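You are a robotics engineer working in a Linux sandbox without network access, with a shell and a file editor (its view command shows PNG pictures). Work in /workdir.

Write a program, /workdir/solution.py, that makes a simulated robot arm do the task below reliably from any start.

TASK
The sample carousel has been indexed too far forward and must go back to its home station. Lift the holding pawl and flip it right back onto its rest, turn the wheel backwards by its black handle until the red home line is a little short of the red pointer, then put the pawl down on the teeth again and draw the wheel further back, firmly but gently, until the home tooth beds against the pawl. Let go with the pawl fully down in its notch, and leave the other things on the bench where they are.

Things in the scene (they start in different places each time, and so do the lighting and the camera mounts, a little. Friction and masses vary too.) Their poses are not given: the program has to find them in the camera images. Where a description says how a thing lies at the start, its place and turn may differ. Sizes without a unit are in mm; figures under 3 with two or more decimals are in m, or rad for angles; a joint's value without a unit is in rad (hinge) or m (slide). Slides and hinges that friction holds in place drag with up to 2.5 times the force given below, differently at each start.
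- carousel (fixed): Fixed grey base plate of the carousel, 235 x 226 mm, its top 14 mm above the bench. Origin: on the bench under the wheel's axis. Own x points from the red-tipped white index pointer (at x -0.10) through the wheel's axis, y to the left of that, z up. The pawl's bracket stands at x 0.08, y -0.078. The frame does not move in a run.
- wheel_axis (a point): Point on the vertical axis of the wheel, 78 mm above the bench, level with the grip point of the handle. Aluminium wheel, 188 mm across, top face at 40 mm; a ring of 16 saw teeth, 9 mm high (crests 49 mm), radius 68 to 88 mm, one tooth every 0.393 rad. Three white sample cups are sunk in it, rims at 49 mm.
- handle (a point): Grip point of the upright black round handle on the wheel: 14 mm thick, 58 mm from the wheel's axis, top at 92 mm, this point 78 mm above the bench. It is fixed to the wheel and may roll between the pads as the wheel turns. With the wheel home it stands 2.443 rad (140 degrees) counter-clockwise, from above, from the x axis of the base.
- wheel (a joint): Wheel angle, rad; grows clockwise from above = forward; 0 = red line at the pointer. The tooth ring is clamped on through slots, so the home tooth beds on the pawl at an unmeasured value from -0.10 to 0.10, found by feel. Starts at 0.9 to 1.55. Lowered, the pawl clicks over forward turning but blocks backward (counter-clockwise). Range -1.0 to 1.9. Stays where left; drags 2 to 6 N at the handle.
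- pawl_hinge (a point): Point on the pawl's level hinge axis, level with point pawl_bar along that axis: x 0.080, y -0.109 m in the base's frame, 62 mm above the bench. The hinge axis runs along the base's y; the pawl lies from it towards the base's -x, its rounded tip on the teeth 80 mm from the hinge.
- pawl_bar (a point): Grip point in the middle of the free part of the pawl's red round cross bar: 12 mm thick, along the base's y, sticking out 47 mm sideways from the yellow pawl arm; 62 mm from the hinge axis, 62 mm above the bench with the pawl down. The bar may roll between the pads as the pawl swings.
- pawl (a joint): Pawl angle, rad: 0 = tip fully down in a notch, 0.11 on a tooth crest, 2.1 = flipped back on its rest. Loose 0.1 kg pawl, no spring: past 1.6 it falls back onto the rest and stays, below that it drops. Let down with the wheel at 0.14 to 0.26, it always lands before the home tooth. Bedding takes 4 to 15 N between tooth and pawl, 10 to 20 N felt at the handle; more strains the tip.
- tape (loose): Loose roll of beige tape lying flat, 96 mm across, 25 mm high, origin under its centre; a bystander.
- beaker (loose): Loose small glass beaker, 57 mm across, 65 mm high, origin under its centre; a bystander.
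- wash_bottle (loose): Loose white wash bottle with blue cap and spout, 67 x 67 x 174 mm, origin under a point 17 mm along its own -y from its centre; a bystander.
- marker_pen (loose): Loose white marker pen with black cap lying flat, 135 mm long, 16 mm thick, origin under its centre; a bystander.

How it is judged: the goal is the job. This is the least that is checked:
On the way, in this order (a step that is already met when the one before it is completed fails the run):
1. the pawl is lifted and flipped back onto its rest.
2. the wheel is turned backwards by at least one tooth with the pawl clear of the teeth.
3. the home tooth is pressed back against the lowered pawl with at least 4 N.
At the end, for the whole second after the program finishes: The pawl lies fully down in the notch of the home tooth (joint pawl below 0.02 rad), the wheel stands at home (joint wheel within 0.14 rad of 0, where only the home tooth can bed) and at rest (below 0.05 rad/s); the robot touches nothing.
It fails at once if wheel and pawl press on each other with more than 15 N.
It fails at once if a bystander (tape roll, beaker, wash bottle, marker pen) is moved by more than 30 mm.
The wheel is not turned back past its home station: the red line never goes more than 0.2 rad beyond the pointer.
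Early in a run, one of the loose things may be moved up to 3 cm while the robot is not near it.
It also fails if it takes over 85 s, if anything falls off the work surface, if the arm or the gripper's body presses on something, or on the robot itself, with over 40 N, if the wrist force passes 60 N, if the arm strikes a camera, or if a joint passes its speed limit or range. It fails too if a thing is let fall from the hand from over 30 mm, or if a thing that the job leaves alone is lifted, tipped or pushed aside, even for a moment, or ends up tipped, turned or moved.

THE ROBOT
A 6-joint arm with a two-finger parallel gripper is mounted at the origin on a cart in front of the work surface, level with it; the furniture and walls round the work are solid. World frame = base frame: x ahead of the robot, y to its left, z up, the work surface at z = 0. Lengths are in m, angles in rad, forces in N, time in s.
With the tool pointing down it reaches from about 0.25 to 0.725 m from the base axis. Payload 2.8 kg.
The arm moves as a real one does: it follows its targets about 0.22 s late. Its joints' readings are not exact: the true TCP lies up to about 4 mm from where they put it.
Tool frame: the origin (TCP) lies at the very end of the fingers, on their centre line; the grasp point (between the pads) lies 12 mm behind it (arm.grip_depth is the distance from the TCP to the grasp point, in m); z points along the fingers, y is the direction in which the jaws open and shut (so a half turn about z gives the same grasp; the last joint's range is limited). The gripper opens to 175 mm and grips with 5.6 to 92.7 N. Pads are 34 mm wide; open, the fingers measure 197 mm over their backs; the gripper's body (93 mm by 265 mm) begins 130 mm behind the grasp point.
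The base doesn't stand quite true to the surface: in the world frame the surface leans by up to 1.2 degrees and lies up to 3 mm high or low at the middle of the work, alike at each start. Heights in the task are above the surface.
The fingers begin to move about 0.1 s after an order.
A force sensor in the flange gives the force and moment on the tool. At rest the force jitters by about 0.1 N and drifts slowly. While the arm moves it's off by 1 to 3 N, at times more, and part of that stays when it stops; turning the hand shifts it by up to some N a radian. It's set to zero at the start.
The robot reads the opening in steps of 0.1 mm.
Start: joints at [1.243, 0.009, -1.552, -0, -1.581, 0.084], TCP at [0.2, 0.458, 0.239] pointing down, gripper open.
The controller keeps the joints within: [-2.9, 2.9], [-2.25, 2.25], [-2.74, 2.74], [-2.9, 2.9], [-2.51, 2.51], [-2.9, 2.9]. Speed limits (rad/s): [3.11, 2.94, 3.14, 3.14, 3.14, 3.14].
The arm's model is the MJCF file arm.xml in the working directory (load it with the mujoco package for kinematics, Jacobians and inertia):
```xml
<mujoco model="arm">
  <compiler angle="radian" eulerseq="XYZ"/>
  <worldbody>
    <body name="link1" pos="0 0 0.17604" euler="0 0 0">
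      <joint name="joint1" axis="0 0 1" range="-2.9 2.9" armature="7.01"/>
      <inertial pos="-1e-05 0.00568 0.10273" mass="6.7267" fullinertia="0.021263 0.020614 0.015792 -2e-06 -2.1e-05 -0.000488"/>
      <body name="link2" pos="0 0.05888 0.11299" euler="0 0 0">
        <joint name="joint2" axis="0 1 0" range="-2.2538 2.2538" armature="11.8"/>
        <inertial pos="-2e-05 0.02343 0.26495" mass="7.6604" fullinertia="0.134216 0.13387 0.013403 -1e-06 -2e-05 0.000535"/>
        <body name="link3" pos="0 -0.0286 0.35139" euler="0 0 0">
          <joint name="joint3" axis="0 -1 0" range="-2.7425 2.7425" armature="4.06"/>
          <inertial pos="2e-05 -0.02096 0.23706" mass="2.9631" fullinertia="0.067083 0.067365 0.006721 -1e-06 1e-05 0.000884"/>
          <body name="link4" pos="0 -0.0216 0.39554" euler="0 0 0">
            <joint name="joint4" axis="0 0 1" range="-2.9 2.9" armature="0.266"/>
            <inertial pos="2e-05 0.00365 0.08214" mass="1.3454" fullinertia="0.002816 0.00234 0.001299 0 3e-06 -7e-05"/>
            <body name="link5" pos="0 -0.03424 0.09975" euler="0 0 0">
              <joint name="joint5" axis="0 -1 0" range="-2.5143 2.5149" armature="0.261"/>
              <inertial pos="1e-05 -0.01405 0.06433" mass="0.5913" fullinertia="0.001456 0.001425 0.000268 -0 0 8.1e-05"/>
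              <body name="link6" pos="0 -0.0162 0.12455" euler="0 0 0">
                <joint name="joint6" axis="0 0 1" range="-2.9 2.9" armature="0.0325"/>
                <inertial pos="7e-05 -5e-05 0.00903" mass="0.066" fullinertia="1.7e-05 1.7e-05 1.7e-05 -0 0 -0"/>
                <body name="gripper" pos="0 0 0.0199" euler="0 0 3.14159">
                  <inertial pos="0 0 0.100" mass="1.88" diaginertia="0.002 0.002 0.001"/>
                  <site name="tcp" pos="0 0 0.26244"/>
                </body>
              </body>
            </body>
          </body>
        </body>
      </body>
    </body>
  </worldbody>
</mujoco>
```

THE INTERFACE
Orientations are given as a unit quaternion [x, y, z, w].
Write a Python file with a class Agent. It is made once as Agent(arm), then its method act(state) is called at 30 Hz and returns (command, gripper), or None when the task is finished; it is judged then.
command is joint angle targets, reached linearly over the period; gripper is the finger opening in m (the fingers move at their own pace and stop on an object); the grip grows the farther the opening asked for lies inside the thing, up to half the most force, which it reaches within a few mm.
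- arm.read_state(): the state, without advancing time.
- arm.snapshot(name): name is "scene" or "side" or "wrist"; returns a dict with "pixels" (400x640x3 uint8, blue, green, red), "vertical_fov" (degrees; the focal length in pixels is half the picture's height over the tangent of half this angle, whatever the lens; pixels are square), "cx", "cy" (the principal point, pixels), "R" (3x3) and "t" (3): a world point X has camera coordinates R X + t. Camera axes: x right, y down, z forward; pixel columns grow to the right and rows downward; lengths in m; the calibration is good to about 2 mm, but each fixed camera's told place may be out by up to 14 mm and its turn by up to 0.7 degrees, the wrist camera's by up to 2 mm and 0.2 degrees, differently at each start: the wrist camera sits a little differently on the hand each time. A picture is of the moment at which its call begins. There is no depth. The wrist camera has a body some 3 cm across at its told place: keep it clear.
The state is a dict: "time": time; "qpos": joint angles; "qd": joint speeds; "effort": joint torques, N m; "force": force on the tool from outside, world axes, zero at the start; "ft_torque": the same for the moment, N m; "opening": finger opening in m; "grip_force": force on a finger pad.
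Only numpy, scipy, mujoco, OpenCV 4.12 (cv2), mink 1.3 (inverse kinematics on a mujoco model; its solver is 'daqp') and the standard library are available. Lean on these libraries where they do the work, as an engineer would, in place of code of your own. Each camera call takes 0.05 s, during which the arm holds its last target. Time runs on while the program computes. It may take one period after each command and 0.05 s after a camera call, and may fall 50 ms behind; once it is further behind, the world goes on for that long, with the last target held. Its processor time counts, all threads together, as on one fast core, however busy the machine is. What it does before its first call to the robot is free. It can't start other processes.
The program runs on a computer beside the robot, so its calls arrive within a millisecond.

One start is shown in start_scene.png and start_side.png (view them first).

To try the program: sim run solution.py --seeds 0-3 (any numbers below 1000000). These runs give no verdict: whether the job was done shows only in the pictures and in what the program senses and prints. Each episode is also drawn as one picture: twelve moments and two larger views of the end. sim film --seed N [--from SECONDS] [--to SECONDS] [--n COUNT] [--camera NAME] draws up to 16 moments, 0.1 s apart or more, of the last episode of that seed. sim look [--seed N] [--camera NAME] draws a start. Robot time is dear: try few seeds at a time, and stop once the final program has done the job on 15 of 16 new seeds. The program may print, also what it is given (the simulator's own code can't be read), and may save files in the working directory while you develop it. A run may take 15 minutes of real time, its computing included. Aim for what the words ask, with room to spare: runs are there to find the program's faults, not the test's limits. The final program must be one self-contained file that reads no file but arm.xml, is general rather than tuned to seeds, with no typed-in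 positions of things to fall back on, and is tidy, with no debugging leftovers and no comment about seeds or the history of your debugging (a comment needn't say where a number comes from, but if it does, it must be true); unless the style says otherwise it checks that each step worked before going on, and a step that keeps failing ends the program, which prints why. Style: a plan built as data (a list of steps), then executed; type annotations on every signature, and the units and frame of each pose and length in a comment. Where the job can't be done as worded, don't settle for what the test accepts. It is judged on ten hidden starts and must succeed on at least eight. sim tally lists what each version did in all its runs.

View /workdir/start_scene.png

View /workdir/start_side.png

```bash
cd /workdir; ls -la; sim --help; sim run --help; sim look --help; sim film --help; nproc; python -V
```

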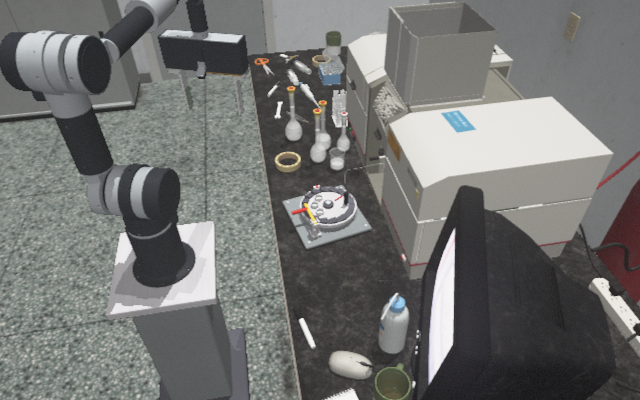

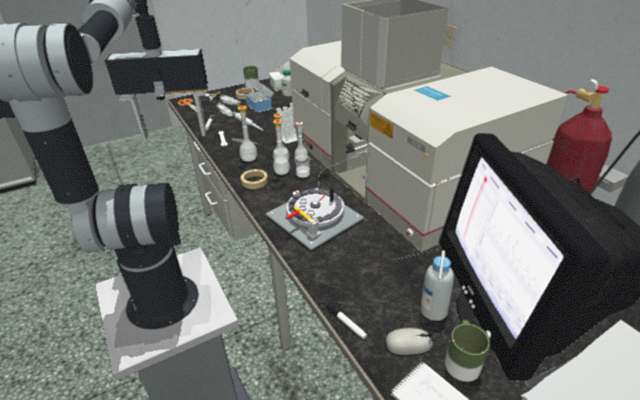

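```text
total 892
drwxr-xr-x  3 agent agent   4096 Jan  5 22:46 .
drwxr-xr-x 23 root  root    4096 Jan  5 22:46 ..
-rw-r--r--  1 agent agent   2090 Jan  1  1970 arm.xml
drwxr-xr-x  2 agent agent   4096 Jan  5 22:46 pics
-rw-r--r--  1 agent agent 429480 Jan  1  1970 start_scene.png
-rw-r--r--  1 agent agent 466577 Jan  1  1970 start_side.png
usage: sim [-h] {run,look,film,tally} ...

positional arguments:
  {run,look,film,tally}

options:
  -h, --help            show this help message and exit
usage: sim run [-h] [--seeds SEEDS] [--film] program

positional arguments:
  program

options:
  -h, --help     show this help message and exit
  --seeds SEEDS
  --film
usage: sim look [-h] [--seed SEED] [--camera CAMERA]

options:
  -h, --help       show this help message and exit
  --seed SEED
  --camera CAMERA
usage: sim film [-h] [--seed SEED] [--from START] [--to STOP] [--n N]
                [--camera CAMERA]

options:
  -h, --help       show this help message and exit
  --seed SEED
  --from START
  --to STOP
  --n N
  --camera CAMERA
4
Python 3.13.15
```

```bash
cd /workdir; for s in 0 1 2 3 4 5; do sim look --seed $s; done; sim look --seed 0 --camera wrist; ls -la pics; sim tally
```

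```text
picture: /workdir/pics/look_1.png
picture: /workdir/pics/look_2.png
picture: /workdir/pics/look_3.png
picture: /workdir/pics/look_4.png
picture: /workdir/pics/look_5.png
picture: /workdir/pics/look_6.png
picture: /workdir/pics/look_7.png
total 2976
drwxr-xr-x 2 agent agent   4096 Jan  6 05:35 .
drwxr-xr-x 3 agent agent   4096 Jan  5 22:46 ..
-rw-r--r-- 1 agent agent 419760 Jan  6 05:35 look_1.png
-rw-r--r-- 1 agent agent 431354 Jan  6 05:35 look_2.png
-rw-r--r-- 1 agent agent 438695 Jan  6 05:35 look_3.png
-rw-r--r-- 1 agent agent 431009 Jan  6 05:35 look_4.png
-rw-r--r-- 1 agent agent 431866 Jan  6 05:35 look_5.png
-rw-r--r-- 1 agent agent 436568 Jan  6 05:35 look_6.png
-rw-r--r-- 1 agent agent 431168 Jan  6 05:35 look_7.png
no runs yet
```

```bash
cd /workdir; python -c "
import cv2,numpy as np
ims=[cv2.imread(f'pics/look_{i}.png') for i in range(1,7)]
ims=[cv2.resize(i[80:330,220:470],None,fx=2.4,fy=2.4,interpolation=cv2.INTER_CUBIC) for i in ims]
cv2.imwrite('m.png',np.vstack([np.hstack(ims[:3]),np.hstack(ims[3:])]))"
```

View /workdir/m.png

View /workdir/pics/look_7.png

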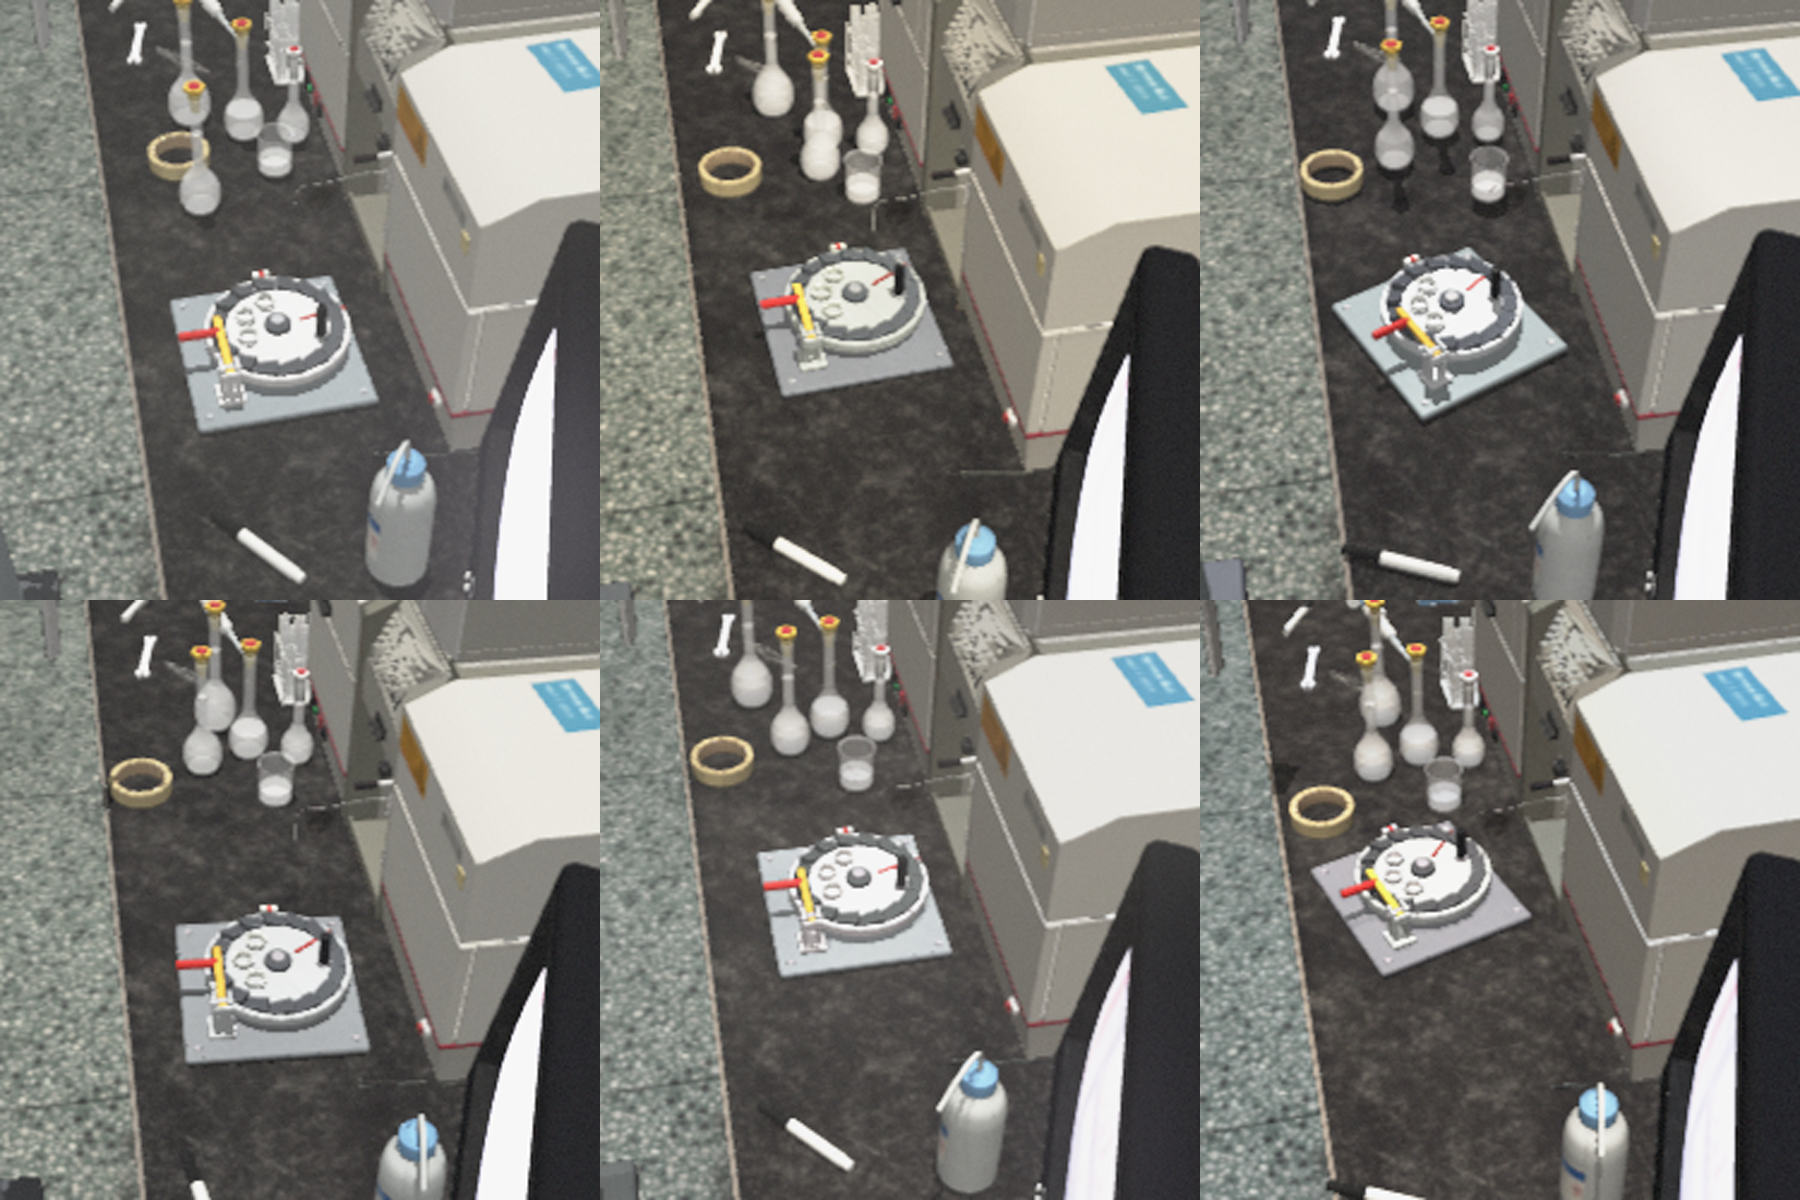

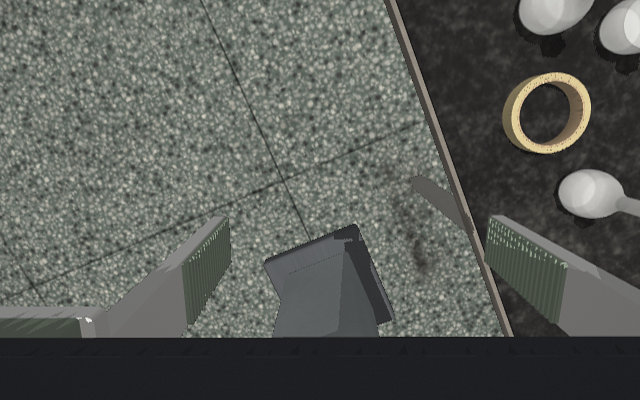

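```bash
cd /workdir; mkdir -p d; cat > probe0.py <<'E'
import numpy as np, pickle, mujoco
class Agent:
    def __init__(s,arm): s.arm=arm
    def act(s,st):
        np.set_printoptions(precision=4,suppress=True)
        d={n:s.arm.snapshot(n) for n in('scene','side','wrist')}
        pickle.dump((d,st),open('d/p0.pkl','wb'))
        print(st, s.arm.grip_depth, [a for a in dir(s.arm) if not a.startswith('_')])
        m=mujoco.MjModel.from_xml_path('arm.xml');D=mujoco.MjData(m);D.qpos[:]=st['qpos'];mujoco.mj_forward(m,D)
        p=D.site_xpos[0];R=D.site_xmat[0].reshape(3,3);print(p,R)
        for n,c in d.items():
            Rc=np.array(c['R']);C=-Rc.T@c['t'];print(n,list(c),c['vertical_fov'],c['cx'],c['cy'],C,Rc,sep='\n')
        print(R.T@(C-p),R.T@Rc.T)
        return None
E
sim run probe0.py --seeds 0; sim tally
```

```text
seed 0: ran (1.45 s)
  peaks (forces smoothed over 0.04 s; joint_speed as a share of its limit): {'wrist_N': 0.03, 'joint_speed': 0.0}
  printed:
    {'time': 0.0, 'qpos': array([ 1.2426,  0.0089, -1.5523,  0.0001, -1.5809,  0.0836]), 'qd': array([ 0.0017, -0.0011, -0.0025, -0.0013, -0.003 , -0.0003]), 'effort': array([  0.3263, -25.5384,  31.4739,  -1.1932,   0.0351,   0.0167]), 'force': array([0., 0., 0.]), 'ft_torque': array([-0.0001, -0.0011,  0.0006]), 'grip_force': 0.0, 'opening': 0.175001} 0.0115 ['MotionError', 'grip_depth', 'read_state', 'snapshot']
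    [0.2001 0.4581 0.2382] [[ 0.4002  0.9164 -0.0003]
     [ 0.9164 -0.4002 -0.0005]
     [-0.0006 -0.0001 -1.    ]]
    scene
    ['pixels', 'vertical_fov', 'cx', 'cy', 'R', 't']
    45.806649215289916
    321.979640838968
    202.7500053013143
    [ 0.3162 -0.9964  1.0988]
    [[ 0.9824 -0.1863 -0.0157]
     [-0.1401 -0.6782 -0.7214]
     [ 0.1238  0.7109 -0.6923]]
    side
    ['pixels', 'vertical_fov', 'cx', 'cy', 'R', 't']
    49.82451278665521
    323.75663426311803
    202.37940185438225
    [-0.0155 -0.8512  0.8809]
    [[ 0.8608 -0.5089 -0.0096]
     [-0.3199 -0.5262 -0.7879]
     [ 0.3959  0.6813 -0.6157]]
    wrist
    ['pixels', 'vertical_fov', 'cx', 'cy', 'R', 't']
    56.60136531133318
    322.4149801196235
    200.07690585206018
    [0.2116 0.5445 0.4793]
    [[ 0.9165 -0.4    -0.0012]
     [-0.3888 -0.8915  0.2323]
     [-0.094  -0.2125 -0.9726]]
    [ 0.0836 -0.024  -0.2411] [[ 0.0003 -0.9728 -0.2318]
     [ 1.      0.0005 -0.001 ]
     [ 0.0011 -0.2318  0.9728]]
1 run
version 1, probe0.py: 1 runs, on seeds 0; peak wrist force 0 N, highest fall 0 mm, largest shift of a thing to be left alone 0 mm
The program as it stands hasn't run.
```

```bash
cd /workdir; cat > u.py <<'E'
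import numpy as np,cv2,pickle
np.set_printoptions(precision=4,suppress=True,linewidth=160)
def foc(c): return 200/np.tan(np.radians(c['vertical_fov'])/2)
def ray(c,u,v):
    R=np.array(c['R']);f=foc(c);return -R.T@c['t'],R.T@np.array([(u-c['cx'])/f,(v-c['cy'])/f,1])
def onz(c,u,v,z):
    o,d=ray(c,u,v);return o+d*(z-o[2])/d[2]
def proj(c,X):
    x=np.asarray(X)@np.array(c['R']).T+c['t'];return x[...,:2]/x[...,2:]*foc(c)+[c['cx'],c['cy']]
def tri(*obs):
    A=0;b=0
    for c,u,v in obs:
        o,d=ray(c,u,v);d/=np.linalg.norm(d);P=np.eye(3)-np.outer(d,d);A=A+P;b=b+P@o
    return np.linalg.solve(A,b)
E
python -c "
from u import *
d,st=pickle.load(open('d/p0.pkl','rb'))
cv2.imwrite('m.png',np.vstack([cv2.resize(d[n]['pixels'],None,fx=2,fy=2,interpolation=cv2.INTER_CUBIC) for n in('scene','side')]))"
```

View /workdir/m.png

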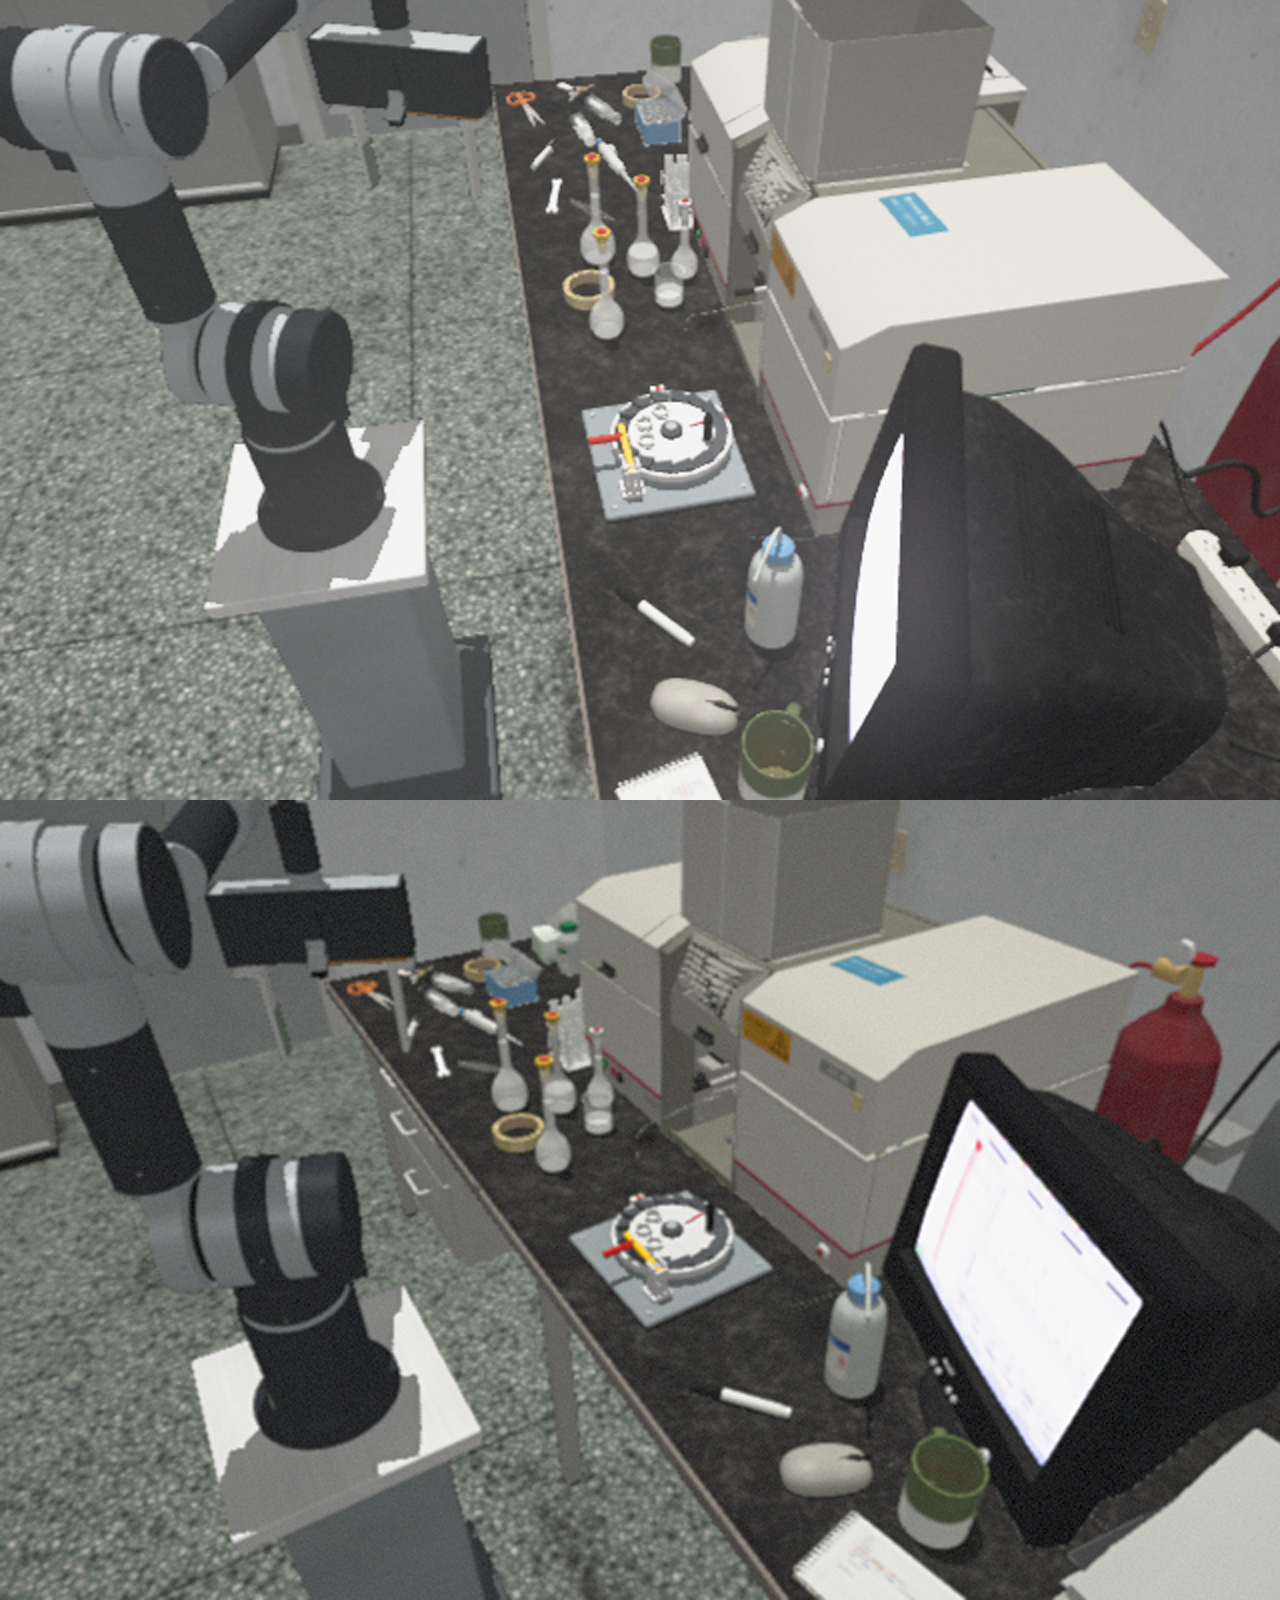

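```bash
cd /workdir; python -c "
from u import *
d,st=pickle.load(open('d/p0.pkl','rb'))
a,b=d['scene'],d['side']
for n,p,q in [('hub',(671,428),(672,1228)),('plate near-left',(610,518),(648,1324)),('plate near right',(754,494),(771,1266)),('plate far left',(583,408),(571,1239)),('barend',(589,441),(605,1254)),('inst top near',(838,349),(878,1080)),('inst top far',(773,222),(744,1002)),('inst red near',(817,505),(853,1256)),('inst red far',(763,381),(735,1160)),('inst back',(1227,276),(1137,971)),('flask',(602,234),(544,1060)),('flask2',(592,158),(499,1002)),('flask3',(641,180),(553,1016)),('mon top',(925,346),(965,1054)),('bottle',(779,545),(865,1282)),('chimney',(820,180),(745,958)),('tube',(690,318),(645,1130))]:
  print(n,tri((a,p[0]/2,p[1]/2),(b,q[0]/2,(q[1]-800)/2)))
for i,(u,v) in enumerate([(277,323),(255,293),(251,299),(277,360),(258,277),(222,266)]): print(onz(a,220+u/2.4,80+v/2.4,.05))
"
```

```text
hub [0.5406 0.0367 0.0242]
plate near-left [ 0.4186 -0.0963 -0.0095]
plate near right [ 0.6429 -0.0909 -0.0094]
plate far left [ 0.4134  0.1465 -0.0166]
barend [0.4059 0.0059 0.0541]
inst top near [ 0.6971 -0.1878  0.3505]
inst top far [0.704 0.105 0.34 ]
inst red near [ 0.7009 -0.1951  0.067 ]
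inst red far [0.7054 0.0964 0.0509]
inst back [ 1.2214 -0.1667  0.3656]
flask [0.4898 0.3694 0.1805]
flask2 [0.5102 0.6144 0.1871]
flask3 [0.5939 0.5577 0.1611]
mon top [ 0.7766 -0.2435  0.3886]
bottle [ 0.6019 -0.3137  0.1559]
chimney [0.8234 0.257  0.3186]
tube [0.6225 0.2607 0.0569]
[0.5349 0.0197 0.05  ]
[0.5177 0.0808 0.05  ]
[0.5103 0.0705 0.05  ]
[ 0.5213 -0.0444  0.05  ]
[0.5278 0.1107 0.05  ]
[0.4838 0.1424 0.05  ]
```

```bash
cd /workdir; for s in $(seq 6 29); do sim look --seed $s >/dev/null; done; python -c "
import cv2,numpy as np
ims=[cv2.imread(f'pics/look_{i}.png') for i in range(8,32)]
ims=[cv2.resize(i[100:330,250:430],None,fx=1.7,fy=1.7,interpolation=cv2.INTER_CUBIC) for i in ims]
cv2.imwrite('m.png',np.vstack([np.hstack(ims[k:k+6]) for k in range(0,24,6)]))"; ls pics | tail -30
```

View /workdir/m.png

```text
look_10.png
look_11.png
look_12.png
look_13.png
look_14.png
look_15.png
look_16.png
look_17.png
look_18.png
look_19.png
look_2.png
look_20.png
look_21.png
look_22.png
look_23.png
look_24.png
look_25.png
look_26.png
look_27.png
look_28.png
look_29.png
look_3.png
look_30.png
look_31.png
look_4.png
look_5.png
look_6.png
look_7.png
look_8.png
look_9.png
```

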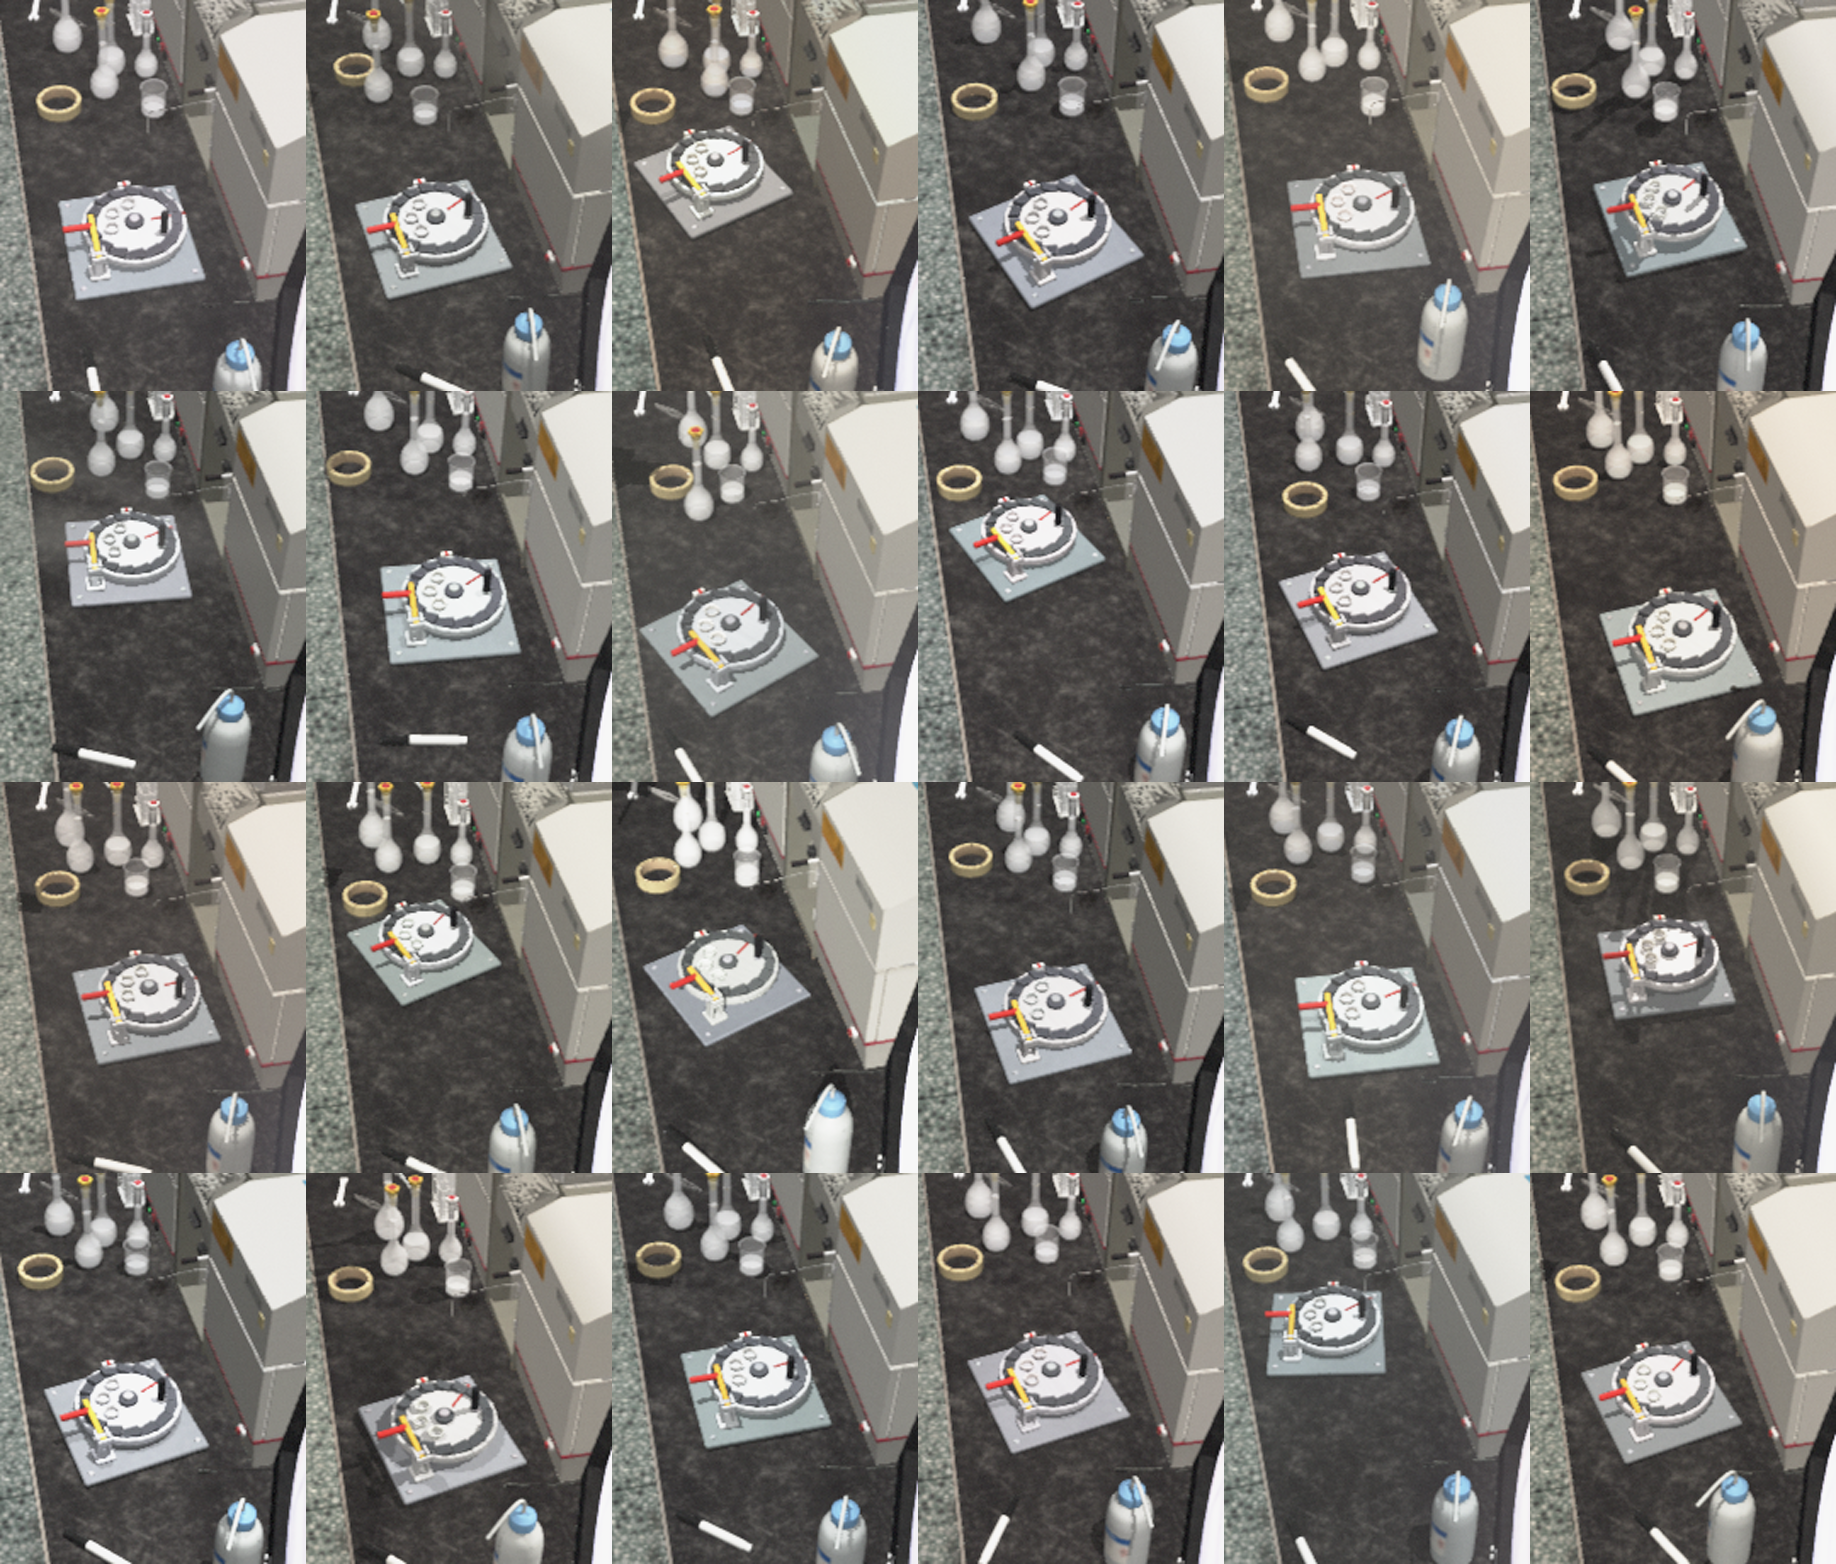

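```bash
cd /workdir; cat > probe1.py <<'E'
import numpy as np, pickle, mujoco, mink, time
from scipy.spatial.transform import Rotation as Rot
def ori(yaw,lean): return Rot.from_euler('ZY',[yaw,-lean]).as_matrix()@np.diag([1.,-1,-1])
class Agent:
    def __init__(s,arm):
        s.arm=arm; s.m=mujoco.MjModel.from_xml_path('arm.xml'); s.c=mink.Configuration(s.m)
        s.task=mink.FrameTask('tcp','site',1.,1.); s.g=s.run(); s.log=[]; s.o=.175
    def ik(s,p,R):
        s.task.set_target(mink.SE3.from_rotation_and_translation(mink.SO3.from_matrix(R),p))
        for _ in range(3): s.c.integrate_inplace(mink.solve_ik(s.c,[s.task],1.,'daqp',damping=1e-8),1.)
        return s.c.q.copy()
    def move(s,x,T):
        x=np.array(x,float);x0=s.x;n=int(T*30)
        for i in range(1,n+1):
            u=i/n;u=u**3*(10-15*u+6*u*u);s.x=x0+(x-x0)*u;yield s.ik(s.x[:3],ori(*s.x[3:]))
        for i in range(20): yield s.c.q.copy()
    def run(s):
        s.c.update(s.st['qpos']);T=s.c.get_transform_frame_to_world('tcp','site');R=T.rotation().as_matrix()
        s.x=np.r_[T.translation(),np.arctan2(R[1,0],R[0,0]),0];V=[]
        yield from s.move([.47,.03,.26,0,0],2.5)
        for x,o in [([.49,.02,.14,0,0],.175),([.45,-.05,.14,0,0],.175),([.45,.09,.14,0,0],.175),([.5,.0,.15,1.2,0],.175),([.55,.02,.13,0,.35],.175),([.42,.0,.11,0,0],.05),([.42,.0,.11,0,0],.0)]:
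            s.o=o
            yield from s.move(x,1.3)
            V.append((s.arm.snapshot('wrist'),s.st))
        pickle.dump((V,s.log),open('d/p1.pkl','wb'))
    def act(s,st):
        s.st=st;t=time.process_time();q=next(s.g,None)
        if q is None: return None
        s.log.append((st,q,time.process_time()-t));return q,s.o
E
sim run probe1.py --seeds 0; python -c "
from u import *
V,L=pickle.load(open('d/p1.pkl','rb'))
ims=[cv2.resize(V[i][0]['pixels'],None,fx=1.5,fy=1.5,interpolation=cv2.INTER_CUBIC) for i in (0,1,3,4,5,6)]
cv2.imwrite('m.png',np.vstack([np.hstack(ims[k:k+2]) for k in range(0,6,2)]))"
```

View /workdir/m.png

```text
seed 0: ran (18.58 s)
  peaks (forces smoothed over 0.04 s; joint_speed as a share of its limit): {'wrist_N': 1.08, 'joint_speed': 0.59}
seed 0 drawn, picture: /workdir/pics/film_2_0.png
1 run
```

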